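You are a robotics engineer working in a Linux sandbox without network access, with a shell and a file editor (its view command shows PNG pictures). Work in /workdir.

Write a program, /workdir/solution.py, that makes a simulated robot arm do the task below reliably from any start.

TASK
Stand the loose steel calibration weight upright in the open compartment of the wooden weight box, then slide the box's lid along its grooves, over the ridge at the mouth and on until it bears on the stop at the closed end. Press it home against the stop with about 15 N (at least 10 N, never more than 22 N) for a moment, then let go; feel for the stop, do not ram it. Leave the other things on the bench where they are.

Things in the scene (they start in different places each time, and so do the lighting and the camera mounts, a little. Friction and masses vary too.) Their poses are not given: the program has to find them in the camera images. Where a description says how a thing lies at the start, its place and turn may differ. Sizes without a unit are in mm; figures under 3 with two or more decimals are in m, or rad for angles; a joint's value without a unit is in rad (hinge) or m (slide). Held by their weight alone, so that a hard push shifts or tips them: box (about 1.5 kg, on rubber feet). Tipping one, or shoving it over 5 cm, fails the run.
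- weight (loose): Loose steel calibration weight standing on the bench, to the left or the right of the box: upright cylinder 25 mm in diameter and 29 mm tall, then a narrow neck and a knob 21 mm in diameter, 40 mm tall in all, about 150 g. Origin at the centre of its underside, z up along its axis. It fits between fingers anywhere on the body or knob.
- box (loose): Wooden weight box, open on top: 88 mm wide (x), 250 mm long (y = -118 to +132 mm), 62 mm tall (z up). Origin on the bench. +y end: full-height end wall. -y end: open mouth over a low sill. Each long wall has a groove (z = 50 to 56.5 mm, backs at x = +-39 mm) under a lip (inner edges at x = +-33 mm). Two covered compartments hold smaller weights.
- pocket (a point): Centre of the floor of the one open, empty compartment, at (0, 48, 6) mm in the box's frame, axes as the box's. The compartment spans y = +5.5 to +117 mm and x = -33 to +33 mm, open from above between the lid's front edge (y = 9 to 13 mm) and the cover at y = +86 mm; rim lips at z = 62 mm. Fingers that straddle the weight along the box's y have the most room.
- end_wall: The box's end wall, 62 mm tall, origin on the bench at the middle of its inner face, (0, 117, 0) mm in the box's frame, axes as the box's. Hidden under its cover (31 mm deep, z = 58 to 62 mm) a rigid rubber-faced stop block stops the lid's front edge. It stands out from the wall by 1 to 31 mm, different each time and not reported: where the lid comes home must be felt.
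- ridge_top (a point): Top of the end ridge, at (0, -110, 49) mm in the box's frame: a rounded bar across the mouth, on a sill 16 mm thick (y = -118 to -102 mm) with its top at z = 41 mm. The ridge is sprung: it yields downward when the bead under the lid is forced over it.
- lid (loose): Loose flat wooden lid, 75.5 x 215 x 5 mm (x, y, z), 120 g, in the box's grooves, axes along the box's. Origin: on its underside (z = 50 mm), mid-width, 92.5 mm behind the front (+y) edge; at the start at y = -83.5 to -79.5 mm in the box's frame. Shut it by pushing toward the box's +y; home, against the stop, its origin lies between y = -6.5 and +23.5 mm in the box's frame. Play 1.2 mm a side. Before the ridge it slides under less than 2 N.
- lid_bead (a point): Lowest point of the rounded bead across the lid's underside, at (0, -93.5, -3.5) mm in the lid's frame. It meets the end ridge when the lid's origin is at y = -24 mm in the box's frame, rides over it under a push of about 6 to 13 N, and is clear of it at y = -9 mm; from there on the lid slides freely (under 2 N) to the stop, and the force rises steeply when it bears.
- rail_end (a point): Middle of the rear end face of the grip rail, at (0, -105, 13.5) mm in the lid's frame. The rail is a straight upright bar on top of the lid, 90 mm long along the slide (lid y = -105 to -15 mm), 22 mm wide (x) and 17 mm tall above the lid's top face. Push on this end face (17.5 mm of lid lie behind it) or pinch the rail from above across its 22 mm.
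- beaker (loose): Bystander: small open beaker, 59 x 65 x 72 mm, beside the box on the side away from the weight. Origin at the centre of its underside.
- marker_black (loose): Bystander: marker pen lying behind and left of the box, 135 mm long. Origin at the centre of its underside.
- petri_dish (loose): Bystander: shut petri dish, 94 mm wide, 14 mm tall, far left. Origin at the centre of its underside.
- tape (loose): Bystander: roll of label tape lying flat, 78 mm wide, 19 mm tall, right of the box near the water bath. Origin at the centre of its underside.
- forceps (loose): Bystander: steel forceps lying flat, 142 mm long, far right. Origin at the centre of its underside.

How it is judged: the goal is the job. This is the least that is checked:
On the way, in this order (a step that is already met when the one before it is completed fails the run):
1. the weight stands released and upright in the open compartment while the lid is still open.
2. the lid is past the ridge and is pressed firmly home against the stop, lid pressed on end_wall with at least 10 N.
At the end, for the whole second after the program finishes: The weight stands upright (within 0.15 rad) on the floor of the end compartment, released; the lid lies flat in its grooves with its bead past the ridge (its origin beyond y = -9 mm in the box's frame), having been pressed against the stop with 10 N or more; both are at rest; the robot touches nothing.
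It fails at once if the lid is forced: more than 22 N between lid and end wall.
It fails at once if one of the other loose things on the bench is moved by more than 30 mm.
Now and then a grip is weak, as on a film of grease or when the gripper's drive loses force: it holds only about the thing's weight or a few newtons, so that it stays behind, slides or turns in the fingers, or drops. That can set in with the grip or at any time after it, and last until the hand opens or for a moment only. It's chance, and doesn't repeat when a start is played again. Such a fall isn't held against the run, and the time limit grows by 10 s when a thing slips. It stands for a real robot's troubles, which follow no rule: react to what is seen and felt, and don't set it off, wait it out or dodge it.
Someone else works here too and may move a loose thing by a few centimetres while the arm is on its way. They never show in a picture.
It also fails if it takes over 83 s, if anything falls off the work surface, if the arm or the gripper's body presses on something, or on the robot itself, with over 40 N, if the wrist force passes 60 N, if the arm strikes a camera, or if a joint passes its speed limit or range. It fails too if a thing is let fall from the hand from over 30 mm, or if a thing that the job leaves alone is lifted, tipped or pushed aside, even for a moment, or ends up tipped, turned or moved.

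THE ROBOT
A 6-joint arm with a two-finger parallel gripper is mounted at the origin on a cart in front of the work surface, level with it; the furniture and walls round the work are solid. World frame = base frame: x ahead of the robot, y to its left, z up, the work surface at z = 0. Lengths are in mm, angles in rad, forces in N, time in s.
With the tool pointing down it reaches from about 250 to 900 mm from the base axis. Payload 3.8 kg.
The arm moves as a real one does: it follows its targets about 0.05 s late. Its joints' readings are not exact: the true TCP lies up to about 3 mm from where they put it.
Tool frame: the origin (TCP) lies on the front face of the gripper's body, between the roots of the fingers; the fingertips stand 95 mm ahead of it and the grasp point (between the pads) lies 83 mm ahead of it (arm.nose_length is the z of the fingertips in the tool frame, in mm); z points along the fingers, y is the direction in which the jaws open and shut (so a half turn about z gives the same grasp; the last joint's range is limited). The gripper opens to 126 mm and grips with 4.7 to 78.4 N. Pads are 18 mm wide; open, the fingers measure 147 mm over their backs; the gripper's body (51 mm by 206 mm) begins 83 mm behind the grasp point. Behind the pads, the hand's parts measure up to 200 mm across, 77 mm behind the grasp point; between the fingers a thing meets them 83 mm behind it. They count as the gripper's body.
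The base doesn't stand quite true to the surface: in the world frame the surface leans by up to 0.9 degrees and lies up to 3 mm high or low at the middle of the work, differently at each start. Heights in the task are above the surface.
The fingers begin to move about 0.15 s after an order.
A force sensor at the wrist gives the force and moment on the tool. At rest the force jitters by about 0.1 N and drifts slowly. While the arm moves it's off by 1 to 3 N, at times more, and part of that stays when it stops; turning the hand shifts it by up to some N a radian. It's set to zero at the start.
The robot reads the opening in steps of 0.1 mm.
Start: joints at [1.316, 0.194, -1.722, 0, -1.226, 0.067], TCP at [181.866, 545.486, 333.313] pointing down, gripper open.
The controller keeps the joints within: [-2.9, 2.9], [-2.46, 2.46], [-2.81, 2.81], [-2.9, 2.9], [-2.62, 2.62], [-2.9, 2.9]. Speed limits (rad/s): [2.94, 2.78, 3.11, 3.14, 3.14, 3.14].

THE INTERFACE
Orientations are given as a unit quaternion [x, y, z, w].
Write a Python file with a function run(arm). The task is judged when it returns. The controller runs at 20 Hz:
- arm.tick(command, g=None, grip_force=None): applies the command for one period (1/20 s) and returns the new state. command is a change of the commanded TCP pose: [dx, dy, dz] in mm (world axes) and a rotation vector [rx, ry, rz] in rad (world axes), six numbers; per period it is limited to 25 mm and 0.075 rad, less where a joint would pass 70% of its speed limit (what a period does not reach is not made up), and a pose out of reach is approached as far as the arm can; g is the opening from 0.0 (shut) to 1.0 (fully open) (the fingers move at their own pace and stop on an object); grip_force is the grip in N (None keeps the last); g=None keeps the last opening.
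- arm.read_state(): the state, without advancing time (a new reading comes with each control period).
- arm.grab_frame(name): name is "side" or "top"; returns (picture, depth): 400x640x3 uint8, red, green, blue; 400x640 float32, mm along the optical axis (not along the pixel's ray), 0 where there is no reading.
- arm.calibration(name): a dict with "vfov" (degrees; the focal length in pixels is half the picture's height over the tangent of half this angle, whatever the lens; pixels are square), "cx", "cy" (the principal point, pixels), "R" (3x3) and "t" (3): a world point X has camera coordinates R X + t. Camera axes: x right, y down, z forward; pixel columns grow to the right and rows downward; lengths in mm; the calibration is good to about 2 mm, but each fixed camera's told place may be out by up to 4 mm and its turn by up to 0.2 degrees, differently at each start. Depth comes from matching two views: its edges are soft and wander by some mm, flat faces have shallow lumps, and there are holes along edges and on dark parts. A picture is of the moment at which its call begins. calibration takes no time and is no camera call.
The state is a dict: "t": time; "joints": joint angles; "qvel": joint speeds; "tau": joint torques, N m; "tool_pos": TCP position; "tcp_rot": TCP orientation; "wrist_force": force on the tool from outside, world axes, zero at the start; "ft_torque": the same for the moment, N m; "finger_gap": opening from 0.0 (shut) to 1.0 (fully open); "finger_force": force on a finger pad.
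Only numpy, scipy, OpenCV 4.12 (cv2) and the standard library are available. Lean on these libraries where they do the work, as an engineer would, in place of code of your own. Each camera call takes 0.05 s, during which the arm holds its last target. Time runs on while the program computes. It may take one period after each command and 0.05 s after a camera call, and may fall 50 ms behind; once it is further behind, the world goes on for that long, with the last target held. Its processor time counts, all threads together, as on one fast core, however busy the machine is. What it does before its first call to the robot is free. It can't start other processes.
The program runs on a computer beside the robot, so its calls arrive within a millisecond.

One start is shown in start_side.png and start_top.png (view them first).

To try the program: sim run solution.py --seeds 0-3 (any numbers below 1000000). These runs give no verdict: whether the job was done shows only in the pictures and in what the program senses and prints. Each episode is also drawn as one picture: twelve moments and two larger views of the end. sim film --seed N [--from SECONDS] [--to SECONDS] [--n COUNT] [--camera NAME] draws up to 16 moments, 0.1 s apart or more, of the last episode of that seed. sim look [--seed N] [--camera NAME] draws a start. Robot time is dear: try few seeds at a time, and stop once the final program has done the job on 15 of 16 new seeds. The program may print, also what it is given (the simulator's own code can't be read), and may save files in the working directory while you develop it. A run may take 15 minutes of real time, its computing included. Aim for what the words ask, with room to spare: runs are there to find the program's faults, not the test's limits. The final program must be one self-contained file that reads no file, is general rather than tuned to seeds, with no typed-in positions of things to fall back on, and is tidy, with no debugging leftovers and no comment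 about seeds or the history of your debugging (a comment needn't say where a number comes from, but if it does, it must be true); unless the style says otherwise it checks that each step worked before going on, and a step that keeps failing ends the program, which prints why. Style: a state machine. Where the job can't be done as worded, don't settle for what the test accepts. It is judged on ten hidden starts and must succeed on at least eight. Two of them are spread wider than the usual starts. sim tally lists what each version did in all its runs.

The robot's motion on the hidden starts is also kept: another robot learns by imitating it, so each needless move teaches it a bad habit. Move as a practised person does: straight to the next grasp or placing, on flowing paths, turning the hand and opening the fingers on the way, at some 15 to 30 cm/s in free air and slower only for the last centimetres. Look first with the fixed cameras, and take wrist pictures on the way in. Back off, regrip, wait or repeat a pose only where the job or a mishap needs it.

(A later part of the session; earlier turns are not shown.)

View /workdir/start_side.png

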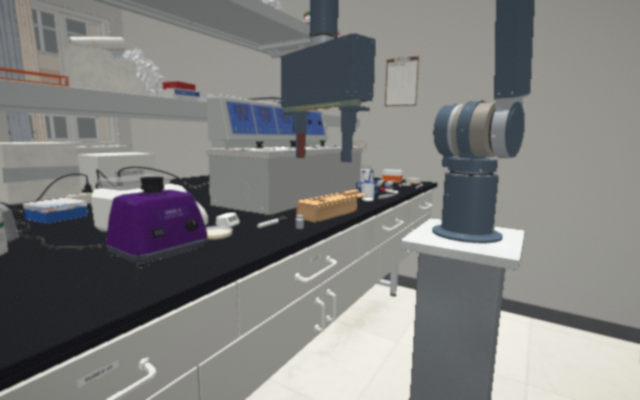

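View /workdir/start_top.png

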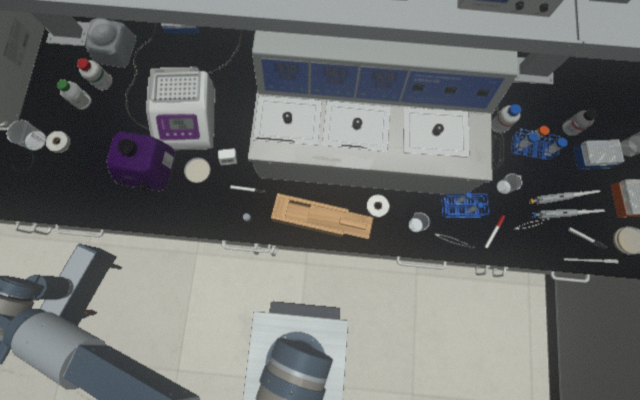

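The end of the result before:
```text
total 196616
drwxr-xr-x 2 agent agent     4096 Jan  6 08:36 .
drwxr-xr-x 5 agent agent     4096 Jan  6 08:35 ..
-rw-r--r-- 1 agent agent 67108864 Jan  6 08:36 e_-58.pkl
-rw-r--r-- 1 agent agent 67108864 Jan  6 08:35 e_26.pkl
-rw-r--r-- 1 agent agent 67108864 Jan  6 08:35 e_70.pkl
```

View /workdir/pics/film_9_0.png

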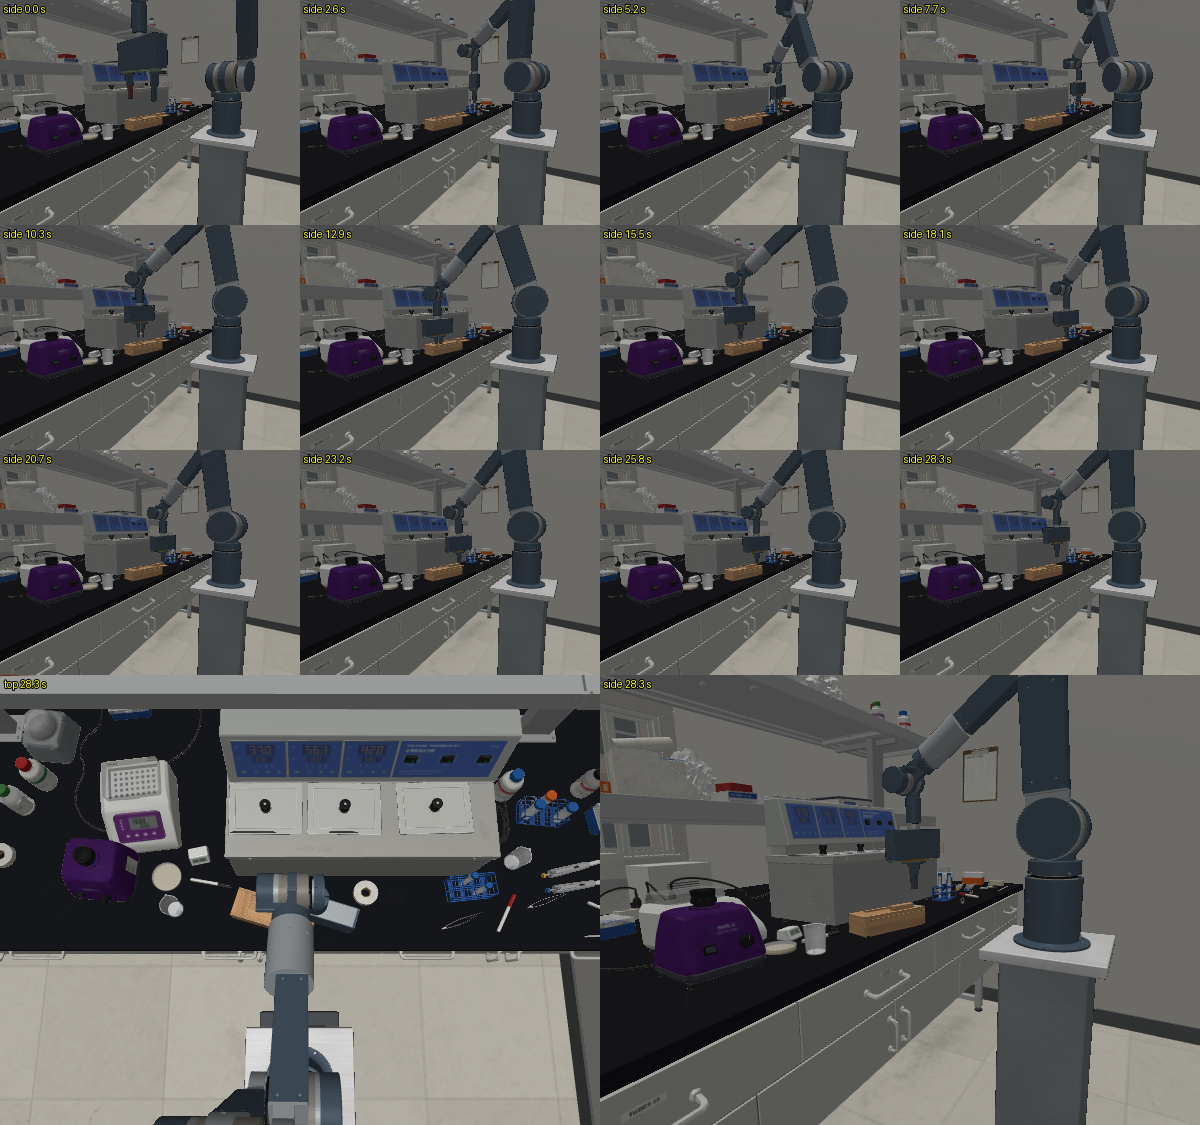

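```bash
cd /workdir; cat > rec.py <<'E'
import pickle,glob,numpy as np
for fn in glob.glob('logs/e_*.pkl'):
    u=pickle._Unpickler(open(fn,'rb'))
    try:u.load()
    except Exception as e: print(repr(e))
    M=list(u.memo.values())
    log=[m for m in M if isinstance(m,tuple) and len(m)==3 and isinstance(m[0],str) and isinstance(m[2],dict)]
    fr=[m for m in M if isinstance(m,tuple) and len(m)==4 and isinstance(m[0],str) and isinstance(m[2],dict)]
    c={'70':'c01','26':'c02','-58':'c00'}[fn[7:-4]]
    d=pickle.load(open(glob.glob('data/%s*'%c)[0],'rb'))
    print(fn,len(log),len(fr),[f[0] for f in fr[::2]])
    pickle.dump(dict(log=log,fr=fr,cal={n:d[n+'_cal'] for n in('top','side')}),open(fn.replace('e_','r_'),'wb'))
E
python3 rec.py; rm logs/e_*
cat > v4.py <<'E'
import pickle,cv2,numpy as np
for k in ('70','26','-58'):
    d=pickle.load(open('logs/r_%s.pkl'%k,'rb'))
    T=[];S=[]
    for tag,n,s,(im,dep) in d['fr']:
        c=im[150:290,140:500,::-1].copy() if n=='top' else im[130:270,220:420,::-1].copy()
        cv2.putText(c,tag+' %.1f'%s['t'],(2,12),0,.4,(0,255,255))
        (T if n=='top' else S).append(c)
    A=[np.hstack(x) for x in zip(T,S)][3:18]
    cv2.imwrite('f%s.png'%k,cv2.resize(np.vstack([np.hstack(A[i:i+3]) for i in range(0,15,3)]),None,fx=1.2,fy=1.2))
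np.set_printoptions(precision=1,suppress=True,linewidth=200)
d=pickle.load(open('logs/r_70.pkl','rb'))
for i,(tag,q,s) in enumerate(d['log']):
    if tag in('close','open','down','hold') or i%3==0 or (tag=='push' and abs(s['wrist_force'][1])>4): print(tag,'%.2f'%s['t'],q[:3],s['tool_pos']-q[:3],s['wrist_force'],s['ft_torque']*1000,'%.1f %.1f'%(s['finger_gap']*126,s['finger_force']))
E
python3 v4.py
```

View /workdir/f70.png

View /workdir/f26.png

View /workdir/f-58.png

```text
EOFError()
logs/e_-58.pkl 564 37 ['start', 'app', 'app', 'app', 'app', 'app', 'app', 'hover', 'hover2', 'low', 'grasp', 'lifted', 'carry', 'carry', 'carry', 'carry', 'over', 'placed', 'out']
EOFError()
logs/e_26.pkl 507 37 ['start', 'app', 'app', 'app', 'app', 'app', 'app', 'hover', 'hover2', 'low', 'grasp', 'lifted', 'carry', 'carry', 'carry', 'carry', 'over', 'placed', 'out']
EOFError()
logs/e_70.pkl 515 37 ['start', 'app', 'app', 'app', 'app', 'app', 'app', 'hover', 'hover2', 'low', 'grasp', 'lifted', 'carry', 'carry', 'carry', 'carry', 'over', 'placed', 'out']
app 0.15 [182.1 544.7 333.2] [-0.4  0.2 -1. ] [-0.   0.1 -0. ] [-2.4  0.6  3.6] 126.0 0.0
app 0.30 [185.3 533.4 331.7] [-3.2  7.1 -0.5] [-0.8  0.8  0.3] [52.6 31.8  8.6] 121.2 0.0
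app 0.45 [192.1 509.8 328.5] [-4.3  9.8 -0.4] [0.3 0.7 0.6] [34.6  7.1 -4.4] 90.7 0.0
app 0.60 [202.  475.3 323.8] [-5.1 12.7  0.6] [-0.4  0.4  0.1] [35.3 -9.2  3.6] 65.2 0.0
app 0.85 [214.6 431.4 317.9] [-5.3 21.3  3. ] [1.1 1.  0.7] [178.6 -22.6 -11.2] 63.0 0.0
app 1.00 [229.5 379.4 310.8] [-6.7 19.8  1.5] [ 1.5 -0.  -0.9] [ -7.6 -23.9 -27. ] 63.0 0.0
app 1.15 [246.3 320.7 302.9] [-7.2 21.8  2.5] [ 2.6 -0.1  0.1] [ 11.5 -58.2   0.2] 63.0 0.0
app 1.40 [264.6 256.9 294.2] [-6.1 27.4  5. ] [2.1 5.7 0.8] [433.3 -43.5  10.3] 63.0 0.0
app 1.55 [284.  189.2 285. ] [-7.5 27.5  3.7] [ 2.8 -0.6  0. ] [-77.  -90.7 -16.8] 63.0 0.0
app 1.70 [304.1 119.2 275.6] [-7.5 26.8  4.2] [ 3.8 -1.5 -0.1] [ -59.9 -102.   -22.4] 63.0 0.0
app 1.95 [324.4  48.3 265.9] [-4.1 16.6  5.1] [3.4 3.5 0.6] [425.4  24.8 -17.5] 63.0 0.0
app 2.10 [344.6 -22.2 256.4] [-8.8 28.8  4.7] [ 4.3 -2.7  0.7] [ -93.3 -107.6  -48.6] 63.0 0.0
app 2.25 [364.3 -90.8 247.1] [-8.8 24.9  3.6] [ 6.  -3.8  1. ] [-150.8 -171.9  -56.7] 63.0 0.0
app 2.40 [ 383.  -156.   238.3] [-7.9 23.2  3.6] [ 5.9 -4.5 -0.9] [-162.8 -211.7  -49. ] 63.0 0.0
app 2.65 [ 400.3 -216.6  230.1] [-8.8 27.2  4. ] [ 5.8 -3.3  0.3] [ -30.8 -137.8  -47.5] 63.0 0.0
app 2.80 [ 415.9 -270.9  222.7] [-5.  20.7  4.2] [ 7.6 -6.1 -1.2] [-242.7 -244.6  -65.2] 63.0 0.0
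app 2.95 [ 429.3 -317.7  216.4] [-4.3 17.4  2.9] [ 7.1 -6.2  0.4] [-231.8 -219.3  -59.7] 63.0 0.0
app 3.20 [ 440.2 -355.5  211.2] [-3.7 16.2  2.1] [ 5.  -4.  -0.2] [  24.1 -100.6  -69.3] 63.0 0.0
app 3.35 [ 448.  -382.9  207.5] [-0.5 10.9  3.3] [ 6.9 -8.6  0.4] [-313.3 -276.7  -82. ] 63.0 0.0
app 3.50 [ 452.5 -398.5  205.4] [0.5 5.4 1.6] [ 7.3 -7.1 -0.6] [-283.2 -228.7  -76.9] 63.0 0.0
 3.75 [ 453.4 -401.6  205. ] [0.3 0.6 0.1] [ 6.8 -6.9 -0.4] [-243.5 -228.2  -62.6] 63.0 0.0
 3.90 [ 453.4 -401.6  205. ] [0.2 0.8 0.1] [ 6.8 -7.2 -0.3] [-232.2 -229.5  -89.1] 63.0 0.0
d1 4.15 [ 453.4 -401.6  196.4] [-0.1  0.8  6.9] [ 5.9 -6.5  0.8] [-186.1 -150.4  -86.3] 63.0 0.0
d1 4.30 [ 453.4 -401.6  177.5] [ 2.4 -2.  10.7] [ 7.4 -7.7  1. ] [-273.2 -257.9  -66.1] 63.0 0.0
d1 4.45 [ 453.4 -401.6  158.6] [-0.1 -0.2  5. ] [ 7.  -6.6 -1.1] [-237.1 -222.5  -82. ] 63.0 0.0
d1 4.60 [ 453.4 -401.6  150. ] [-1.   0.6 -1.2] [ 6.9 -6.8 -1. ] [-253.8 -221.9  -79. ] 63.0 0.0
 4.75 [ 453.4 -401.6  150. ] [-0.8  0.4 -2.3] [ 6.8 -7.4  0.3] [-242.4 -235.5  -91.2] 63.0 0.0
d2 5.00 [ 453.4 -401.6  147.8] [-0.5  0.2 -0.1] [ 6.7 -7.1 -0.1] [-238.2 -221.6  -72.9] 63.0 0.0
d2 5.15 [ 453.4 -401.6  138.3] [ 1.6 -1.5  7.7] [ 6.1 -7.5  0.5] [-252.9 -233.7  -80.4] 63.0 0.0
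d2 5.30 [ 453.4 -401.6  124.7] [ 0.8 -0.9  7.1] [ 7.3 -7.3 -0.2] [-232.3 -229.5  -74.8] 63.0 0.0
d2 5.45 [ 453.4 -401.6  111.1] [-0.3 -0.   3.8] [ 6.5 -7.1  0. ] [-233.2 -225.3  -74. ] 63.0 0.0
d2 5.60 [ 453.4 -401.6  101.5] [-0.5  0.1  1.4] [ 6.6 -7.  -0.1] [-241.6 -243.7  -80.2] 63.0 0.0
 5.75 [ 453.4 -401.6   99.4] [-0.5  0.1 -1.1] [ 6.9 -7.2 -0.4] [-233.3 -236.9  -80.7] 63.0 0.0
 5.90 [ 453.4 -401.6   99.4] [-0.4  0.1 -1.1] [ 6.8 -7.  -0. ] [-231.7 -224.4  -70. ] 63.0 0.0
close 6.05 [ 453.4 -401.6   99.4] [-0.4  0.1 -1. ] [ 6.9 -7.1  0.1] [-236.2 -241.   -79.7] 63.0 0.0
close 6.10 [ 453.4 -401.6   99.4] [-0.4  0.1 -1. ] [ 6.9 -6.9  0.1] [-230.8 -234.2  -87.1] 63.0 0.0
close 6.15 [ 453.4 -401.6   99.4] [-0.4  0.1 -1. ] [ 7.  -7.1 -0.1] [-236.5 -236.   -76.7] 63.0 0.0
close 6.20 [ 453.4 -401.6   99.4] [-0.4  0.1 -1. ] [ 6.9 -7.   0.1] [-238.6 -240.2  -85.8] 58.1 0.0
close 6.25 [ 453.4 -401.6   99.4] [-0.4  0.1 -1. ] [ 6.9 -7.   0.1] [-247.  -231.6  -77.2] 49.1 0.0
close 6.30 [ 453.4 -401.6   99.4] [-0.4  0.1 -1. ] [ 6.9 -7.1  0. ] [-242.8 -237.2  -84.8] 38.7 0.0
close 6.35 [ 453.4 -401.6   99.4] [-0.5  0.1 -1.1] [ 7.8 -7.6 -0.3] [-302.1 -333.6 -107.7] 27.7 0.0
close 6.40 [ 453.4 -401.6   99.4] [-0.5  0.1 -1.1] [ 7.4 -6.9  0. ] [-236.8 -339.8  -90.4] 24.2 30.0
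close 6.45 [ 453.4 -401.6   99.4] [-0.4  0.1 -1.1] [ 7.  -6.8 -0.9] [-209.6 -269.2  -84.2] 24.2 30.0
close 6.50 [ 453.4 -401.6   99.4] [-0.4  0.1 -1.1] [ 7.  -6.9 -1.1] [-229.  -229.6  -92.4] 24.2 30.0
close 6.55 [ 453.4 -401.6   99.4] [-0.4  0.1 -1.1] [ 6.9 -7.1 -1.1] [-251.2 -246.   -83.3] 24.2 30.0
close 6.60 [ 453.4 -401.6   99.4] [-0.4  0.1 -1.1] [ 6.9 -7.1 -1. ] [-232.5 -248.3  -80.7] 24.2 30.0
close 6.65 [ 453.4 -401.6   99.4] [-0.4  0.1 -1.1] [ 6.9 -7.1 -1.2] [-237.2 -240.7  -74.6] 24.2 30.0
close 6.70 [ 453.4 -401.6   99.4] [-0.4  0.1 -1.1] [ 6.9 -7.  -1.1] [-226.4 -230.   -86.3] 24.2 30.0
close 6.75 [ 453.4 -401.6   99.4] [-0.4  0.1 -1.1] [ 7.  -7.  -0.9] [-238.6 -240.5  -83.7] 24.2 30.0
close 6.80 [ 453.4 -401.6   99.4] [-0.4  0.1 -1.1] [ 6.9 -7.  -0.9] [-240.2 -239.7  -79.5] 24.2 30.0
close 6.85 [ 453.4 -401.6   99.4] [-0.4  0.1 -1.1] [ 7.  -7.1 -1. ] [-231.7 -232.9  -81.6] 24.2 30.0
close 6.90 [ 453.4 -401.6   99.4] [-0.4  0.1 -1.1] [ 6.8 -7.2 -1. ] [-238.3 -233.8  -81.2] 24.2 30.0
close 6.95 [ 453.4 -401.6   99.4] [-0.4  0.1 -1.1] [ 6.9 -7.  -1. ] [-232.4 -245.1  -87.5] 24.2 30.0
close 7.00 [ 453.4 -401.6   99.4] [-0.4  0.1 -1.1] [ 6.9 -6.9 -1.1] [-237.3 -246.3  -97. ] 24.2 30.0
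lift 7.15 [ 453.4 -401.6  100.4] [-0.4  0.1 -1.8] [ 6.9 -6.9 -1.7] [-238.8 -234.   -83.5] 24.2 30.0
lift 7.30 [ 453.4 -401.6  113.4] [-0.3  0.  -7.8] [ 6.8 -7.3 -2.9] [-252.  -235.5  -83.6] 24.2 30.0
lift 7.45 [ 453.4 -401.6  136. ] [ -2.6   1.8 -10.3] [ 6.2 -6.  -2.3] [-216.9 -205.2  -83. ] 24.2 30.0
lift 7.60 [ 453.4 -401.6  160.9] [-0.9  0.4 -7.5] [ 7.  -7.  -1.8] [-263.2 -247.5  -92. ] 24.2 30.0
lift 7.75 [ 453.4 -401.6  181.1] [ 0.2 -0.4 -3.7] [ 6.4 -7.  -0.6] [-255.5 -240.5  -82.7] 24.2 30.0
lift 7.90 [ 453.4 -401.6  189.4] [ 0.4 -0.6  0.9] [ 6.8 -6.6 -0.4] [-234.3 -227.2  -91.4] 24.2 30.0
 8.05 [ 453.4 -401.6  189.4] [ 0.3 -0.5  1.8] [ 6.8 -6.8 -2. ] [-224.6 -220.   -86.7] 24.2 30.0
carry 8.30 [ 453.7 -397.8  189.4] [ 0.1 -4.2  1.8] [ 6.5 -7.8 -1.6] [-301.8 -173.6  -78.5] 24.2 30.0
carry 8.45 [ 455.5 -379.3  189.6] [ -1.2 -10.5  -0.4] [ 5.9 -8.5 -1.3] [-358.5 -234.7  -98.3] 24.2 30.0
carry 8.60 [ 458.6 -347.8  189.9] [ -2.8 -12.5  -1.5] [ 6.9 -8.6 -2.2] [-314.9 -213.6  -89.5] 24.2 30.0
carry 8.85 [ 462.7 -305.7  190.3] [-1.9 -9.4 -0. ] [  5.5 -10.9  -2.1] [-612.3 -158.4  -75.4] 24.2 30.0
carry 9.00 [ 467.5 -255.8  190.7] [ -1.9 -21.5  -0.7] [ 6.6 -9.4 -0.8] [-327.  -221.6 -103.9] 24.2 30.0
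carry 9.15 [ 472.9 -200.7  191.2] [ -3.2 -20.6  -0.7] [ 7.3 -8.3 -1.1] [-277.6 -228.   -84.7] 24.2 30.0
carry 9.30 [ 478.5 -143.   191.8] [ -2.7 -21.1  -0.1] [ 6.5 -8.9 -2.2] [-300.2 -246.3  -93. ] 24.2 30.0
carry 9.55 [484.1 -85.2 192.3] [ -1.5 -25.2  -0.2] [  7.5 -10.4  -2.2] [-463.  -252.9  -96.5] 24.2 30.0
carry 9.70 [489.5 -30.1 192.8] [ -1.9 -20.9  -0.2] [ 7.  -8.2 -1.8] [-257.5 -217.2  -93.6] 24.2 30.0
carry 9.85 [494.3  19.8 193.3] [ -3.8 -18.   -0.3] [ 6.1 -8.9 -1.5] [-276.  -191.9 -102. ] 24.2 30.0
carry 10.10 [498.4  61.8 193.7] [ -2.3 -16.8   1. ] [  7.  -12.4  -1.5] [-605.1 -195.2 -124.7] 24.2 30.0
carry 10.25 [501.5  93.4 194. ] [ -0.5 -12.5   0.9] [ 5.6 -8.4 -1.4] [-232.5 -228.6 -101.8] 24.2 30.0
carry 10.40 [503.3 111.9 194.1] [ 0.1 -6.2  0.9] [ 6.7 -8.4 -1.2] [-241.5 -253.8 -113.2] 24.2 30.0
 10.65 [503.7 115.6 194.2] [ 0.  -0.5  0.3] [ 6.9 -9.8 -1.3] [-330.5 -222.  -105. ] 24.2 30.0
 10.80 [503.7 115.6 194.2] [-0.2 -0.6  0.1] [ 6.7 -9.8 -1.4] [-334.9 -240.8 -119.5] 24.2 30.0
in 11.05 [503.7 115.6 189.8] [-0.6 -0.7  2.9] [ 7.3 -9.5 -1.1] [-331.8 -254.3  -91.5] 24.2 30.0
in 11.20 [503.7 115.6 178.6] [2.4 0.2 7. ] [ 6.5 -9.  -1.3] [-306.7 -257.6 -101.2] 24.2 30.0
in 11.35 [503.7 115.6 163.6] [2.5 0.2 6.9] [  6.6 -10.   -1. ] [-343.5 -250.8 -112.4] 24.2 30.0
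in 11.50 [503.7 115.6 147.5] [0.1 0.1 4.8] [ 6.6 -9.7 -2.8] [-320.3 -218.7 -112.8] 24.2 30.0
in 11.65 [503.7 115.6 133.4] [-0.2  0.1  3.4] [ 7.  -9.6 -1.1] [-326.2 -225.8 -121.7] 24.2 30.0
in 11.80 [503.7 115.6 124.2] [-0.3  0.1  1.5] [ 6.8 -9.5 -1.7] [-320.3 -232.5 -111. ] 24.2 30.0
 11.95 [503.7 115.6 122.2] [-0.4  0.1 -0.9] [ 7.1 -9.6 -2.1] [-325.8 -241.5 -112.1] 24.2 30.0
 12.10 [503.7 115.6 122.2] [-0.3  0.1 -0.9] [ 6.8 -9.7 -1.7] [-324.3 -222.4  -91.3] 24.2 30.0
down 12.15 [503.7 115.6 121.7] [-0.3  0.1 -0.4] [ 7.  -9.6 -1.5] [-327.1 -237.2  -94.9] 24.2 30.0
down 12.20 [503.7 115.6 121.2] [-0.3  0.1  0.1] [ 6.7 -9.8 -1.3] [-331.5 -215.8 -102.7] 24.2 30.0
down 12.25 [503.7 115.6 120.7] [0.2 0.2 0.7] [ 7.  -9.2 -1.3] [-304.4 -248.3 -104.1] 24.2 30.0
down 12.30 [503.7 115.6 120.2] [0.4 0.3 1.1] [ 6.5 -9.4 -1.6] [-310.9 -225.3  -89. ] 24.2 30.0
down 12.35 [503.7 115.6 119.7] [0.7 0.4 1.6] [ 6.8 -9.4 -1.3] [-311.1 -216.4 -115. ] 24.2 30.0
down 12.40 [503.7 115.6 119.2] [0.8 0.4 1.8] [ 6.4 -9.4 -1.4] [-314.6 -214.3 -104.6] 24.2 30.0
down 12.45 [503.7 115.6 118.7] [0.8 0.4 1.8] [ 6.6 -9.4 -1.1] [-321.4 -229.9 -115.7] 24.2 30.0
down 12.50 [503.7 115.6 118.2] [0.6 0.4 1.4] [ 7.  -9.3 -1.4] [-316.6 -240.6  -98.8] 24.2 30.0
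down 12.55 [503.7 115.6 117.7] [0.2 0.2 1. ] [ 6.7 -9.3 -1.3] [-331.3 -225.3 -109.8] 24.2 30.0
down 12.60 [503.7 115.6 117.2] [-0.1  0.2  0.7] [ 7.  -9.3 -1.3] [-322.4 -222.3  -98.2] 24.2 30.0
down 12.65 [503.7 115.6 116.7] [-0.2  0.1  0.5] [ 6.8 -9.4 -1.4] [-321.2 -227.5 -105.8] 24.2 30.0
down 12.70 [503.7 115.6 116.2] [-0.2  0.1  0.4] [ 6.8 -9.7 -1.5] [-327.9 -225.5 -112.1] 24.2 30.0
down 12.75 [503.7 115.6 115.7] [-0.1  0.1  0.4] [ 6.6 -9.6 -1.2] [-320.2 -226.7 -104.4] 24.2 30.0
down 12.80 [503.7 115.6 115.2] [-0.1  0.2  0.4] [ 6.8 -9.3 -1.4] [-310.2 -241.3 -102.4] 24.2 30.0
down 12.85 [503.7 115.6 114.7] [-0.   0.2  0.5] [ 6.7 -9.5 -1.4] [-317.2 -232.7  -96.9] 24.2 30.0
down 12.90 [503.7 115.6 114.2] [-0.   0.2  0.5] [ 6.8 -9.5 -1.4] [-329.9 -225.7  -93.8] 24.2 30.0
down 12.95 [503.7 115.6 113.7] [-0.   0.2  0.5] [ 6.7 -9.8 -1.3] [-324.4 -240.3 -105.1] 24.2 30.0
down 13.00 [503.7 115.6 113.2] [-0.   0.2  0.5] [ 6.9 -9.8 -1.4] [-314.3 -238.8 -112.6] 24.2 30.0
down 13.05 [503.7 115.6 112.7] [-0.   0.2  0.5] [ 6.9 -9.7 -1.4] [-335.7 -237.2 -104. ] 24.2 30.0
down 13.10 [503.7 115.6 112.2] [-0.   0.2  0.5] [ 7.  -9.4 -1.6] [-320.  -249.1 -110.9] 24.2 30.0
down 13.15 [503.7 115.6 111.7] [-0.   0.2  0.4] [ 7.1 -9.7 -1.4] [-302.9 -239.2 -104.9] 24.2 30.0
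down 13.20 [503.7 115.6 111.2] [-0.   0.2  0.4] [ 6.8 -9.5 -1.2] [-312.7 -235.1 -101.4] 24.2 30.0
down 13.25 [503.7 115.6 110.7] [-0.   0.2  0.4] [ 6.8 -9.6 -1.4] [-320.5 -237.8 -106.6] 24.2 30.0
down 13.30 [503.7 115.6 110.2] [-0.   0.2  0.4] [ 6.9 -9.8 -1.8] [-338.2 -225.9 -121.2] 24.2 30.0
down 13.35 [503.7 115.6 109.7] [-0.   0.2  0.4] [ 6.8 -9.7 -1.3] [-325.8 -224.5 -109.3] 24.2 30.0
down 13.40 [503.7 115.6 109.2] [0.  0.2 0.7] [  4.7 -11.6  14.9] [-673.2  193.4 -104.2] 24.2 30.0
down 13.45 [503.7 115.6 109.2] [0.1 0.2 0.6] [  3.8 -11.7  22.2] [-719.7  356.8  -92.9] 24.2 30.0
down 13.50 [503.7 115.6 109.2] [0.1 0.2 0.6] [  4.1 -11.8  21.7] [-711.9  321.5  -98.7] 24.2 30.0
down 13.55 [503.7 115.6 109.2] [0.1 0.2 0.6] [  4.  -11.8  21.7] [-718.9  333.  -110.2] 24.2 30.0
down 13.60 [503.7 115.6 109.2] [0.1 0.2 0.6] [  3.9 -11.8  21.8] [-708.7  340.8  -95.5] 24.2 30.0
open 13.75 [503.7 115.6 109.2] [0.1 0.2 0.6] [  3.8 -11.8  21.7] [-728.9  341.8 -105.6] 24.2 30.0
open 13.80 [503.7 115.6 109.2] [0.1 0.2 0.6] [  3.9 -11.8  21.7] [-712.8  350.8  -98.3] 24.2 30.0
open 13.85 [503.7 115.6 109.2] [0.1 0.2 0.6] [  4.  -11.8  21.7] [-715.2  324.2 -100.3] 24.2 30.0
open 13.90 [503.7 115.6 109.2] [-0.   0.2  0.2] [  5.5 -10.1  -0.1] [-373.2 -144.  -104.7] 28.9 0.0
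open 13.95 [503.7 115.6 109.2] [0.  0.2 0.1] [ 5.4 -9.7 -0.4] [-347.2 -168.7 -107.2] 32.3 0.0
open 14.00 [503.7 115.6 109.2] [0.1 0.2 0. ] [ 6.5 -9.3  0.4] [-316.9 -217.4 -108.5] 33.4 0.0
open 14.05 [503.7 115.6 109.2] [0.1 0.2 0. ] [ 6.7 -9.3  0.3] [-317.6 -255.8  -97.3] 33.8 0.0
open 14.10 [503.7 115.6 109.2] [ 0.   0.2 -0. ] [ 6.5 -9.4  0.3] [-323.5 -230.1 -100. ] 33.9 0.0
open 14.15 [503.7 115.6 109.2] [ 0.   0.2 -0. ] [ 6.4 -9.4  0. ] [-318.2 -213.5 -106.1] 34.0 0.0
open 14.20 [503.7 115.6 109.2] [ 0.   0.2 -0. ] [ 6.7 -9.4  0.1] [-318.1 -223.   -84.5] 34.0 0.0
open 14.25 [503.7 115.6 109.2] [ 0.   0.2 -0. ] [ 6.6 -9.5  0.3] [-315.5 -223.2  -97.2] 34.0 0.0
open 14.30 [503.7 115.6 109.2] [ 0.   0.2 -0. ] [ 6.6 -9.4  0.1] [-326.7 -231.9  -97.6] 34.0 0.0
out 14.45 [503.7 115.6 116.6] [-0.1  0.2 -7.3] [ 7.2 -9.3 -1.1] [-308.2 -280.8 -118.5] 34.0 0.0
out 14.60 [503.7 115.6 134.5] [ -4.1  -1.1 -13.2] [ 6.5 -9.3 -0.9] [-332.8 -213.4 -102.6] 34.0 0.0
out 14.75 [503.7 115.6 156.6] [-2.6 -0.6 -9.8] [ 6.7 -9.9  0.2] [-336.3 -240.7 -116.3] 34.0 0.0
out 14.90 [503.7 115.6 176.7] [-0.7 -0.  -5.8] [ 6.2 -9.9 -0.1] [-325.6 -233.9 -101.1] 34.0 0.0
out 15.05 [503.7 115.6 188.3] [ 0.1  0.2 -1.5] [  6.5 -10.    1.1] [-321.  -225.6  -94.1] 34.0 0.0
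torail 15.30 [502.7 112.5 189.1] [1.3 3.4 1.3] [ 6.7 -9.1  0. ] [-273.  -217.7 -112.8] 34.0 0.0
torail 15.45 [498.1  97.4 188.6] [4.  9.6 1.4] [ 7.8 -8.   0.6] [-235.6 -272.3  -98.7] 20.1 0.0
torail 15.60 [490.5  72.6 187.8] [ 2.1 10.1  0.3] [ 7.5 -9.7  0.1] [-291.2 -249.4  -97.5] 1.2 0.0
torail 15.85 [480.8  40.8 186.8] [1.4 6.6 0.7] [ 7.3 -6.9  0.1] [-124.7 -259.  -101.6] 0.5 0.0
torail 16.00 [469.9   5.1 185.7] [ 4.9 14.5  0.8] [ 6.8 -9.2  0.8] [-291.7 -233.   -97.9] 0.5 0.0
torail 16.15 [458.6 -31.5 184.6] [ 3.4 13.1  0.5] [ 7.4 -9.4 -0.7] [-329.9 -215.   -98.5] 0.5 0.0
torail 16.30 [448.  -66.2 183.5] [ 3.3 11.8  0.8] [  7.  -10.4  -0.2] [-338.  -239.1  -99. ] 0.5 0.0
torail 16.55 [438.9 -96.  182.6] [ 4.5 12.2  0.8] [ 6.7 -8.8 -0.1] [-279.5 -257.3 -103.9] 0.5 0.0
torail 16.70 [ 432.2 -117.9  181.9] [2.4 7.4 0.4] [ 6.1 -9.5 -0.2] [-362.6 -198.7  -97.6] 0.5 0.0
torail 16.85 [ 428.8 -129.   181.6] [1.1 2.4 0.3] [  6.8 -10.3   0.4] [-366.4 -219.  -104.9] 0.5 0.0
 17.10 [ 428.6 -129.8  181.5] [-0.  -0.5  0. ] [ 6.9 -9.5  0.1] [-332.6 -235.  -109.3] 0.5 0.0
dn 17.35 [ 428.6 -129.8  179.5] [ 0.1 -0.5  1.9] [ 6.7 -9.7 -0.1] [-324.9 -214.3 -104.2] 0.5 0.0
dn 17.50 [ 428.6 -129.8  171. ] [ 1.4 -0.8  7.1] [ 6.8 -9.5  0.7] [-326.4 -236.9 -104.9] 0.5 0.0
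dn 17.65 [ 428.6 -129.8  160.8] [ 0.4 -0.6  5.1] [ 6.9 -9.1 -0.4] [-322.2 -225.6 -106.1] 0.5 0.0
dn 17.80 [ 428.6 -129.8  154.1] [-0.6 -0.3  1. ] [ 6.9 -9.5  0. ] [-318.  -226.5 -108.7] 0.5 0.0
 17.95 [ 428.6 -129.8  153.5] [-0.7 -0.3 -1. ] [ 7.  -9.5  0.2] [-335.9 -257.7 -101.5] 0.5 0.0
push 18.20 [ 428.7 -129.5  153.5] [-0.8 -0.7 -1. ] [ 6.8 -9.7  0. ] [-336.1 -226.8 -101.1] 0.5 0.0
push 18.25 [ 428.8 -129.1  153.5] [-0.9 -0.9 -1. ] [ 6.6 -9.9  0.1] [-338.5 -229.6 -106.8] 0.5 0.0
< truncated lines 156-190 >
... [-0.7 -0.2 -0.3] [ 6.7 -9.8  0.2] [-392.  -210.3  -96.6] 0.5 0.2
push 20.05 [ 433.  -115.3  153.7] [-0.7 -0.2 -0.3] [  6.5 -10.   -0. ] [-386.3 -206.  -104.4] 0.5 0.2
push 20.10 [ 433.1 -114.9  153.7] [-0.7 -0.2 -0.3] [  6.4 -10.   -0.1] [-379.9 -181.6  -94.9] 0.5 0.2
push 20.15 [ 433.6 -113.5  153.7] [-0.7 -1.2 -0.2] [  6.7 -10.4   0.1] [-396.7 -191.7 -100.6] 0.5 0.1
push 20.20 [ 434.  -112.1  153.7] [-0.5 -1.7  0. ] [  6.6 -10.3   0. ] [-393.4 -219.5 -103.5] 0.5 0.1
push 20.25 [ 434.4 -110.6  153.7] [-0.3 -1.7  0.2] [  6.6 -10.   -0.3] [-383.4 -222.2 -103. ] 0.5 0.1
push 20.30 [ 434.9 -109.2  153.8] [-0.1 -1.6  0.3] [ 6.7 -9.8  0. ] [-368.4 -213.  -112.3] 0.5 0.1
push 20.35 [ 435.3 -107.7  153.8] [-0.  -1.4  0.4] [  6.5 -10.   -0.2] [-365.  -204.3 -102.7] 0.5 0.1
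push 20.40 [ 435.8 -106.3  153.8] [ 0.  -1.3  0.4] [ 6.6 -9.9  0.1] [-382.6 -223.3 -110.6] 0.5 0.1
push 20.45 [ 436.2 -104.9  153.8] [ 0.  -1.2  0.5] [ 6.6 -9.7 -0.2] [-379.2 -208.9 -108.3] 0.5 0.1
push 20.50 [ 436.6 -103.4  153.8] [ 0.1 -1.2  0.5] [  6.6 -10.   -0.3] [-374.8 -215.2 -107. ] 0.5 0.1
push 20.55 [ 437.1 -102.   153.8] [ 0.1 -1.2  0.6] [  6.7 -10.   -0.2] [-386.2 -207.2 -113.2] 0.5 0.1
push 20.60 [ 437.5 -100.6  153.9] [ 0.2 -1.3  0.7] [ 7.  -9.9 -0.1] [-378.6 -195.1 -109. ] 0.5 0.1
push 20.65 [438.  -99.1 153.9] [ 0.2 -1.3  0.7] [  6.8 -10.   -0.3] [-385.7 -210.8 -105. ] 0.5 0.1
push 20.70 [438.4 -97.7 153.9] [ 0.2 -1.3  0.8] [ 6.8 -9.8 -0.5] [-381.9 -198.3 -105.7] 0.5 0.1
push 20.75 [438.8 -96.3 153.9] [ 0.3 -1.3  0.9] [ 6.3 -9.9 -0.2] [-372.8 -183.1 -101.1] 0.5 0.1
push 20.80 [439.3 -94.8 153.9] [ 0.3 -1.3  1. ] [  6.4 -10.1   0. ] [-377.1 -190.3  -99.3] 0.5 0.1
push 20.85 [439.7 -93.4 153.9] [ 0.4 -1.4  1.1] [  6.6 -10.1   0.3] [-384.1 -193.9 -109.4] 0.5 0.1
push 20.90 [440.1 -92.  153.9] [ 0.5 -1.4  1.2] [  6.5 -10.   -0.5] [-379.8 -185.5 -114.4] 0.5 0.1
push 20.95 [440.6 -90.5 154. ] [ 0.5 -1.4  1.3] [  6.3 -10.   -0.1] [-384.3 -182.  -106.8] 0.5 0.1
push 21.00 [441.  -89.1 154. ] [ 0.6 -1.4  1.4] [  6.2 -10.   -0. ] [-377.1 -174.4 -105.6] 0.5 0.1
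push 21.05 [441.5 -87.7 154. ] [ 0.6 -1.4  1.5] [  6.5 -10.    0.1] [-383.8 -188.6 -107.2] 0.5 0.1
push 21.10 [441.9 -86.2 154. ] [ 0.3 -1.3  1.4] [  6.7 -10.    0.7] [-399.4 -176.9 -112.7] 0.5 0.2
push 21.15 [442.3 -84.8 154. ] [ 0.2 -1.3  1.1] [ 6.8 -9.8  0.6] [-393.9 -204.   -97.4] 0.5 0.2
push 21.20 [442.8 -83.4 154. ] [ 0.1 -1.3  0.8] [  6.7 -10.    0.9] [-407.9 -191.3  -91.1] 0.5 0.2
push 21.25 [443.2 -81.9 154.1] [-0.1 -1.3  0.5] [  7.  -10.    0.6] [-400.9 -197.3  -98.8] 0.5 0.2
push 21.30 [443.7 -80.5 154.1] [-0.2 -1.3  0.3] [ 6.4 -9.5  0.2] [-396.1 -198.   -99.1] 0.5 0.2
push 21.35 [444.1 -79.1 154.1] [-0.3 -1.3  0.2] [  6.6 -10.1   0.6] [-394.6 -211.2 -111.5] 0.5 0.2
push 21.40 [444.5 -77.6 154.1] [-0.3 -1.3  0.1] [ 6.8 -9.6  0.4] [-397.9 -215.6  -98.2] 0.5 0.2
push 21.45 [445.  -76.2 154.1] [-0.3 -1.3  0.1] [  6.6 -10.    0.4] [-397.2 -192.   -96.7] 0.5 0.2
push 21.50 [445.4 -74.8 154.1] [-0.3 -1.3  0. ] [ 6.6 -9.9  0.2] [-402.  -211.5 -105.2] 0.5 0.2
push 21.55 [445.9 -73.3 154.1] [-0.3 -1.3  0. ] [ 6.2 -9.6  0.4] [-408.3 -204.9 -108.1] 0.5 0.2
push 21.60 [446.3 -71.9 154.2] [-0.3 -1.3  0. ] [  6.9 -10.    0.5] [-396.4 -203.4  -98.3] 0.5 0.2
push 21.65 [446.7 -70.5 154.2] [-0.4 -1.3  0. ] [ 6.6 -9.5  0.4] [-404.2 -207.7  -94.1] 0.5 0.2
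push 21.70 [446.8 -70.1 154.2] [-0.1 -0.3  0. ] [ 6.5 -9.8  0.3] [-376.6 -211.8  -97.1] 0.5 0.2
push 21.75 [447.  -69.7 154.2] [0.1 0.1 0. ] [ 6.8 -9.2  0.3] [-371.5 -208.2  -99. ] 0.5 0.2
push 21.80 [447.1 -69.3 154.2] [0.  0.1 0. ] [ 6.8 -9.7  0.5] [-384.1 -212.2 -118.6] 0.5 0.2
push 21.85 [447.2 -68.9 154.2] [-0.  -0.1 -0. ] [ 7.  -9.9  0.7] [-403.5 -206.6 -113.3] 0.5 0.2
push 21.90 [447.3 -68.5 154.2] [-0.1 -0.3 -0. ] [ 6.6 -9.9  0.6] [-416.9 -206.9 -114.8] 0.5 0.2
push 21.95 [447.4 -68.2 154.2] [-0.1 -0.4 -0. ] [ 6.6 -9.9  0.6] [-395.3 -206.4 -110.6] 0.5 0.2
push 22.00 [447.5 -67.8 154.2] [-0.2 -0.4 -0. ] [ 6.5 -9.8  0.7] [-383.  -201.2  -98.1] 0.5 0.2
push 22.05 [447.7 -67.4 154.2] [-0.2 -0.4 -0. ] [ 6.5 -9.9  0.5] [-393.6 -194.6 -100.7] 0.5 0.2
push 22.10 [447.8 -67.  154.2] [-0.1 -0.4 -0. ] [  6.6 -10.    0.7] [-396.7 -197.7 -106.8] 0.5 0.2
push 22.15 [447.9 -66.6 154.2] [-0.1 -0.4 -0. ] [ 6.5 -9.8  0.2] [-397.9 -210.  -108.7] 0.5 0.2
push 22.20 [448.  -66.2 154.2] [-0.1 -0.4 -0. ] [ 6.7 -9.9  0.2] [-398.6 -206.2 -104.7] 0.5 0.2
push 22.25 [448.1 -65.9 154.2] [-0.1 -0.4 -0. ] [  6.4 -10.    0.3] [-396.5 -215.1 -104. ] 0.5 0.2
push 22.30 [448.3 -65.5 154.2] [-0.1 -0.4 -0. ] [ 6.7 -9.7  0.2] [-399.8 -212.1  -98.9] 0.5 0.2
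push 22.35 [448.4 -65.1 154.2] [-0.1 -0.4 -0. ] [ 6.6 -9.6  0.2] [-399.4 -210.6 -103.4] 0.5 0.2
push 22.40 [448.5 -64.7 154.2] [-0.1 -0.3 -0. ] [ 6.5 -9.7  0.3] [-394.6 -225.6  -98. ] 0.5 0.2
push 22.45 [448.6 -64.3 154.2] [-0.1 -0.3 -0. ] [ 6.7 -9.8  0.3] [-383.6 -208.8  -90.3] 0.5 0.2
push 22.50 [448.7 -64.  154.2] [-0.1 -0.3 -0. ] [ 6.7 -9.9  0.3] [-384.5 -205.4 -103.7] 0.5 0.2
push 22.55 [448.8 -63.6 154.2] [-0.1 -0.3 -0. ] [  6.6 -10.    0. ] [-388.5 -206.6 -110.3] 0.5 0.2
push 22.60 [449.  -63.2 154.3] [-0.1 -0.3 -0. ] [ 6.4 -9.9  0.3] [-390.7 -214.4  -90.2] 0.5 0.2
push 22.65 [449.1 -62.8 154.3] [-0.1 -0.3 -0. ] [  6.3 -11.    0.5] [-585.  -162.3 -100.9] 0.5 0.6
push 22.70 [449.2 -62.4 154.3] [-0.1 -0.4  0. ] [  5.7 -13.5   2.8] [-1122.5   -20.3   -85.8] 0.5 2.1
push 22.75 [449.3 -62.  154.3] [-0.2 -0.5  0.1] [  4.9 -15.7   4.9] [-1537.3   172.7   -74.6] 0.5 3.3
push 22.80 [449.4 -61.7 154.3] [-0.1 -0.7  0.2] [  4.4 -15.5   5. ] [-1498.1   265.7   -78.9] 0.5 3.3
push 22.85 [449.5 -61.3 154.3] [-0.2 -0.9  0.3] [  4.2 -16.5   6.3] [-1724.2   342.4   -77.9] 0.5 4.0
push 22.90 [449.7 -60.9 154.3] [-0.2 -1.   0.4] [  3.5 -17.9   8. ] [-1980.2   446.4   -77.4] 0.5 4.8
push 22.95 [449.8 -60.5 154.3] [-0.2 -1.2  0.4] [  2.9 -19.    9.3] [-2207.1   547.1   -65.6] 0.5 5.4
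push 23.00 [449.9 -60.1 154.3] [-0.1 -1.3  0.5] [  2.9 -18.9   9.5] [-2136.2   527.8   -63.4] 0.5 5.2
push 23.05 [450.  -59.7 154.3] [-0.1 -1.3  0.6] [  2.9 -18.6  10.1] [-2064.7   518.9   -60.3] 0.5 5.0
push 23.10 [450.1 -59.4 154.3] [ 0.  -1.3  0.6] [  3.2 -18.   10.1] [-1970.    473.7   -68.3] 0.5 4.8
push 23.15 [450.2 -59.  154.3] [ 0.1 -1.3  0.7] [  3.5 -17.5  10.2] [-1872.8   433.    -75.5] 0.5 4.6
push 23.20 [450.4 -58.6 154.3] [-0.  -1.2  0.5] [  5.6 -13.7  -1.7] [-1201.3  -222.4  -103.3] 0.5 2.0
push 23.25 [450.5 -58.2 154.3] [-0.1 -1.2  0.4] [  5.2 -17.8   2.2] [-2023.     51.3   -77. ] 0.5 4.3
push 23.30 [450.6 -57.8 154.3] [-0.1 -1.2  0.3] [  5.2 -17.3   4.7] [-1879.     86.9   -80.9] 0.5 4.1
push 23.35 [450.7 -57.4 154.3] [-0.2 -1.2  0.3] [  5.4 -16.7   5.4] [-1755.4    58.3   -78.9] 0.5 3.8
push 23.40 [450.8 -57.1 154.3] [-0.3 -1.2  0.3] [  5.4 -16.4   5.8] [-1672.8    35.8   -88.7] 0.5 3.7
push 23.45 [450.9 -56.7 154.3] [-0.3 -1.1  0.2] [  5.3 -16.    6. ] [-1580.5    17.5   -79.9] 0.5 3.4
push 23.50 [451.1 -56.3 154.3] [-0.3 -1.1  0.3] [  4.3 -15.3   4.8] [-1490.9   259.8   -74.7] 0.5 3.4
push 23.55 [451.2 -55.9 154.3] [-0.3 -1.1  0.3] [  4.7 -15.3   4.4] [-1466.1   247.1   -84.1] 0.5 3.2
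push 23.60 [451.3 -55.5 154.3] [-0.2 -1.1  0.3] [  5.1 -15.    4.4] [-1401.9   151.    -71.6] 0.5 3.0
push 23.65 [451.4 -55.2 154.3] [-0.2 -1.1  0.3] [  4.7 -15.    4.2] [-1327.3   138.8   -74.4] 0.5 2.8
push 23.70 [451.5 -54.8 154.3] [-0.2 -1.   0.3] [  4.8 -14.4   4.3] [-1246.    111.5   -83.3] 0.5 2.6
push 23.75 [451.6 -54.4 154.3] [-0.2 -1.   0.3] [  5.  -13.9   3.7] [-1169.4    74.9   -72.4] 0.5 2.4
push 23.80 [451.8 -54.  154.4] [-0.2 -1.   0.3] [  5.6 -13.4   3.7] [-1086.6    28.5   -81.2] 0.5 2.1
push 23.85 [451.9 -53.6 154.4] [-0.1 -0.9  0.2] [  5.8 -12.9   3.7] [-995.7  -18.8  -93.4] 0.5 1.9
push 23.90 [452.  -53.2 154.4] [-0.1 -0.9  0.2] [  6.  -12.4   3.5] [-886.2  -48.6  -86.4] 0.5 1.6
push 23.95 [452.1 -52.9 154.4] [-0.1 -0.8  0.2] [  6.4 -12.2   2.8] [-825.  -100.6  -98.3] 0.5 1.4
push 24.00 [452.2 -52.5 154.4] [-0.1 -0.7  0.2] [  6.1 -11.9   2.4] [-761.7 -141.7  -90.4] 0.5 1.2
push 24.05 [452.3 -52.1 154.4] [-0.2 -0.7  0.1] [  6.5 -11.3   1.8] [-676.3 -159.8 -100.7] 0.5 1.0
push 24.10 [452.5 -51.7 154.4] [-0.2 -0.7  0.1] [  6.7 -11.1   1.5] [-617.  -197.5 -101.4] 0.5 0.8
push 24.15 [452.6 -51.3 154.4] [-0.2 -0.7  0. ] [  6.8 -10.7   1.3] [-549.8 -208.7  -98.5] 0.5 0.6
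push 24.20 [452.7 -50.9 154.4] [-0.2 -0.6  0. ] [  6.9 -10.5   0.9] [-474.4 -230.4  -97.8] 0.5 0.4
push 24.25 [452.8 -50.6 154.4] [-0.3 -0.6 -0. ] [ 7.1 -9.5  0.2] [-325.6 -238.1 -110.1] 0.5 0.0
push 24.30 [452.9 -50.2 154.4] [-0.3 -0.6 -0.1] [ 7.  -9.8 -0. ] [-326.2 -237.2 -100.3] 0.5 0.0
push 24.35 [453.  -49.8 154.4] [-0.3 -0.6 -0.1] [ 6.9 -9.7  0.2] [-325.1 -232.2 -101. ] 0.5 0.0
push 24.40 [453.2 -49.4 154.4] [-0.3 -0.6 -0.1] [ 6.8 -9.8  0.1] [-339.3 -246.7 -106.7] 0.5 0.0
push 24.45 [453.3 -49.  154.4] [-0.2 -0.7 -0. ] [ 6.6 -9.9  0.1] [-332.2 -228.8 -101.9] 0.5 0.0
push 24.50 [453.4 -48.7 154.4] [-0.2 -0.7  0. ] [ 6.6 -9.9  0. ] [-326.4 -221.8  -91. ] 0.5 0.0
push 24.55 [453.5 -48.3 154.4] [-0.2 -0.7  0. ] [ 6.8 -9.6  0. ] [-316.4 -236.3 -104.2] 0.5 0.0
push 24.60 [453.6 -47.9 154.4] [-0.1 -0.7  0.1] [ 6.8 -9.5  0.3] [-326.5 -227.3  -91.9] 0.5 0.0
push 24.65 [453.8 -47.5 154.4] [-0.1 -0.7  0.1] [ 6.3 -9.9  0.2] [-410.7 -207.1  -91.6] 0.5 0.2
push 24.70 [453.9 -47.1 154.4] [-0.1 -0.7  0.1] [  6.3 -10.1   0.1] [-420.4 -207.2 -101.1] 0.5 0.2
push 24.75 [454.  -46.7 154.4] [-0.2 -0.4  0. ] [ 6.2 -9.9  0.3] [-385.1 -197.   -97. ] 0.5 0.2
push 24.80 [454.1 -46.4 154.4] [-0.1 -0.4  0. ] [ 6.4 -9.6  0.4] [-394.4 -207.7  -92.9] 0.5 0.2
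push 24.85 [454.2 -46.  154.4] [-0.1 -0.4  0. ] [  6.5 -10.    0.1] [-390.1 -194.3  -97.1] 0.5 0.2
push 24.90 [454.3 -45.6 154.4] [-0.1 -0.4  0. ] [ 6.5 -9.9  0.3] [-389.2 -196.1  -90.7] 0.5 0.2
push 24.95 [454.5 -45.2 154.4] [-0.1 -0.4  0. ] [  6.6 -10.    0.2] [-396.2 -202.  -109.1] 0.5 0.2
push 25.00 [454.6 -44.8 154.5] [-0.1 -0.4  0. ] [  6.4 -10.1   0.2] [-401.6 -215.6 -117.6] 0.5 0.2
push 25.05 [454.7 -44.4 154.5] [-0.1 -0.4  0. ] [  6.7 -10.1   0.2] [-396.1 -192.4 -109.7] 0.5 0.2
push 25.10 [454.8 -44.1 154.5] [-0.1 -0.4  0. ] [  6.5 -10.    0.1] [-408.  -192.   -89.2] 0.5 0.2
push 25.15 [454.9 -43.7 154.5] [-0.1 -0.4  0. ] [  6.6 -10.1   0.2] [-385.9 -212.2 -100.8] 0.5 0.2
push 25.20 [455.  -43.3 154.5] [-0.1 -0.4 -0. ] [  6.6 -10.    0.3] [-393.8 -204.6 -101.3] 0.5 0.2
push 25.25 [455.2 -42.9 154.5] [-0.  -0.4 -0. ] [  6.8 -10.3   0.2] [-391.  -211.3 -109.3] 0.5 0.2
push 25.30 [455.3 -42.5 154.5] [-0.  -0.4 -0. ] [  6.6 -10.1   0.3] [-396.  -202.4 -102.2] 0.5 0.2
push 25.35 [455.4 -42.1 154.5] [-0.  -0.3 -0. ] [  6.2 -10.    0.3] [-369.2 -191.9 -103.5] 0.5 0.2
push 25.40 [455.5 -41.8 154.5] [-0.  -0.3 -0. ] [  6.6 -10.    0.3] [-399.5 -205.1 -101.8] 0.5 0.2
push 25.45 [455.6 -41.4 154.5] [-0.  -0.3 -0. ] [ 6.7 -9.9  0.3] [-390.6 -216.7 -105.7] 0.5 0.2
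push 25.50 [455.7 -41.  154.5] [ 0.  -0.3 -0. ] [ 6.7 -9.9  0.3] [-396.3 -213.9 -112.2] 0.5 0.2
push 25.55 [455.9 -40.6 154.5] [ 0.  -0.3 -0. ] [  6.6 -10.2   0.2] [-388.9 -195.1  -97.2] 0.5 0.2
push 25.60 [456.  -40.2 154.5] [ 0.  -0.3 -0. ] [  6.7 -10.3   0.2] [-390.7 -209.9  -94.3] 0.5 0.2
push 25.65 [456.1 -39.9 154.5] [ 0.  -0.3 -0. ] [  6.7 -10.    0.3] [-385.4 -201.2 -109.7] 0.5 0.2
push 25.70 [456.2 -39.5 154.5] [ 0.  -0.3 -0. ] [  6.4 -10.1   0.5] [-399.2 -213.1 -105.7] 0.5 0.2
push 25.75 [456.3 -39.1 154.5] [ 0.1 -0.3 -0. ] [  6.5 -10.    0.7] [-386.9 -199.7 -104.8] 0.5 0.2
push 25.80 [456.4 -38.7 154.5] [ 0.1 -0.3 -0. ] [  6.4 -10.    0.3] [-386.9 -208.6  -99.5] 0.5 0.2
push 25.85 [456.6 -38.3 154.5] [ 0.1 -0.3 -0. ] [  6.6 -10.1   0.4] [-392.3 -192.9 -115.2] 0.5 0.2
push 25.90 [456.7 -37.9 154.5] [ 0.1 -0.3 -0. ] [ 6.5 -9.8  0.3] [-381.5 -194.4 -100.8] 0.5 0.2
push 25.95 [456.8 -37.6 154.5] [ 0.1 -0.3 -0. ] [ 6.7 -9.9  0.5] [-398.3 -202.9 -106.7] 0.5 0.2
push 26.00 [456.9 -37.2 154.5] [ 0.1 -0.3 -0. ] [  6.6 -10.    0.4] [-386.6 -204.7  -99.5] 0.5 0.2
push 26.05 [457.  -36.8 154.5] [ 0.1 -0.3 -0. ] [  6.6 -10.    0.5] [-389.4 -211.4 -107.6] 0.5 0.2
push 26.10 [457.1 -36.4 154.5] [ 0.1 -0.3 -0. ] [  6.7 -10.1   0.7] [-386.4 -212.5 -109.5] 0.5 0.2
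push 26.15 [457.3 -36.  154.5] [ 0.1 -0.3 -0. ] [  6.7 -10.2   0.2] [-378.4 -208.4 -102.8] 0.5 0.2
push 26.20 [457.4 -35.6 154.6] [ 0.2 -0.3 -0. ] [  6.4 -10.2  -0. ] [-393.6 -203.6 -104.3] 0.5 0.2
push 26.25 [457.5 -35.3 154.6] [ 0.1 -0.3  0. ] [  7.  -10.1   0.3] [-387.6 -259.2 -105.1] 0.5 0.1
push 26.30 [457.6 -34.9 154.6] [-0.1 -0.3  0. ] [ 6.7 -9.9 -0.2] [-389.8 -196.1 -100.1] 0.5 0.1
push 26.35 [457.7 -34.5 154.6] [-0.2 -0.3 -0. ] [  6.7 -10.1   0. ] [-388.  -209.3 -105.7] 0.5 0.2
push 26.40 [457.8 -34.1 154.6] [-0.2 -0.3 -0. ] [  6.6 -10.2   0.1] [-395.  -195.8 -104.9] 0.5 0.2
push 26.45 [458.  -33.7 154.6] [-0.1 -0.3 -0. ] [  6.6 -10.1   0. ] [-396.9 -195.3 -102.7] 0.5 0.2
push 26.50 [458.1 -33.4 154.6] [-0.1 -0.3 -0. ] [  6.5 -10.    0.3] [-389.4 -212.2  -93.3] 0.5 0.2
push 26.55 [458.2 -33.  154.6] [-0.1 -0.4 -0. ] [  6.  -13.2   0.1] [-1036.7   -82.4  -105.1] 0.5 1.8
push 26.60 [458.3 -32.6 154.6] [-0.2 -0.5 -0. ] [  4.5 -20.5   2.1] [-2517.    194.4   -68.4] 0.5 5.5
push 26.65 [458.4 -32.2 154.6] [-0.5 -0.8 -0.1] [  4.5 -23.1   2.7] [-3074.7   199.7   -88. ] 0.5 6.8
hold 26.70 [458.4 -32.2 154.6] [-0.6 -0.7 -0.1] [  4.  -25.9   3. ] [-3661.5   318.2   -84. ] 0.5 8.3
hold 26.75 [458.4 -32.2 154.6] [-0.6 -0.7 -0.1] [  4.  -25.9   3.2] [-3627.1   300.9   -70.7] 0.5 8.2
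hold 26.80 [458.4 -32.2 154.6] [-0.6 -0.7 -0.1] [  4.  -26.1   3.1] [-3629.    309.6   -71.1] 0.5 8.2
hold 26.85 [458.4 -32.2 154.6] [-0.6 -0.7 -0.1] [  3.8 -25.8   3.2] [-3647.9   319.3   -75.3] 0.5 8.2
hold 26.90 [458.4 -32.2 154.6] [-0.6 -0.7 -0.1] [  3.9 -26.1   3.2] [-3633.    315.9   -86.8] 0.5 8.2
hold 26.95 [458.4 -32.2 154.6] [-0.6 -0.7 -0.1] [  3.9 -26.1   3.1] [-3634.6   316.5   -82.2] 0.5 8.2
hold 27.00 [458.4 -32.2 154.6] [-0.6 -0.7 -0.1] [  3.8 -25.8   3.2] [-3628.7   313.8   -90.2] 0.5 8.2
hold 27.05 [458.4 -32.2 154.6] [-0.6 -0.7 -0.1] [  3.8 -25.9   3.2] [-3632.3   316.8   -79.8] 0.5 8.2
hold 27.10 [458.4 -32.2 154.6] [-0.6 -0.7 -0.1] [  3.9 -25.8   3.2] [-3614.6   326.8   -73.4] 0.5 8.2
hold 27.15 [458.4 -32.2 154.6] [-0.6 -0.7 -0.1] [  4.  -25.9   3.2] [-3617.    327.2   -80.4] 0.5 8.2
back 27.30 [458.3 -32.5 154.6] [-0.5 -0.3 -0.1] [  4.  -25.8   3.2] [-3602.    337.1   -78. ] 0.5 8.2
back 27.45 [457.3 -36.  154.5] [ 0.6  3.1 -0. ] [  4.3 -23.2   2.9] [-3103.3   239.5   -87.1] 0.5 7.0
back 27.60 [456.2 -39.5 154.5] [1.5 4.4 0. ] [ 6.6 -9.3  0.2] [-309.  -219.  -103.4] 0.5 0.0
up 27.75 [456.  -40.  158.8] [ 1.4  1.9 -4.2] [ 7.4 -9.7 -0.7] [-339.7 -299.3  -98.4] 0.5 0.0
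up 27.90 [455.9 -40.6 176.3] [ -3.1   1.  -11.5] [  6.8 -10.2  -1.4] [-325.7 -184.5 -102.8] 0.5 0.0
up 28.05 [455.7 -41.3 197.5] [-2.   0.6 -8.6] [ 6.9 -9.5  0.9] [-337.8 -246.5 -106.1] 0.5 0.0
up 28.20 [455.5 -41.7 211.3] [-0.4  0.4 -2.9] [ 6.4 -9.5  0.5] [-327.1 -230.6 -102.6] 0.5 0.0
```

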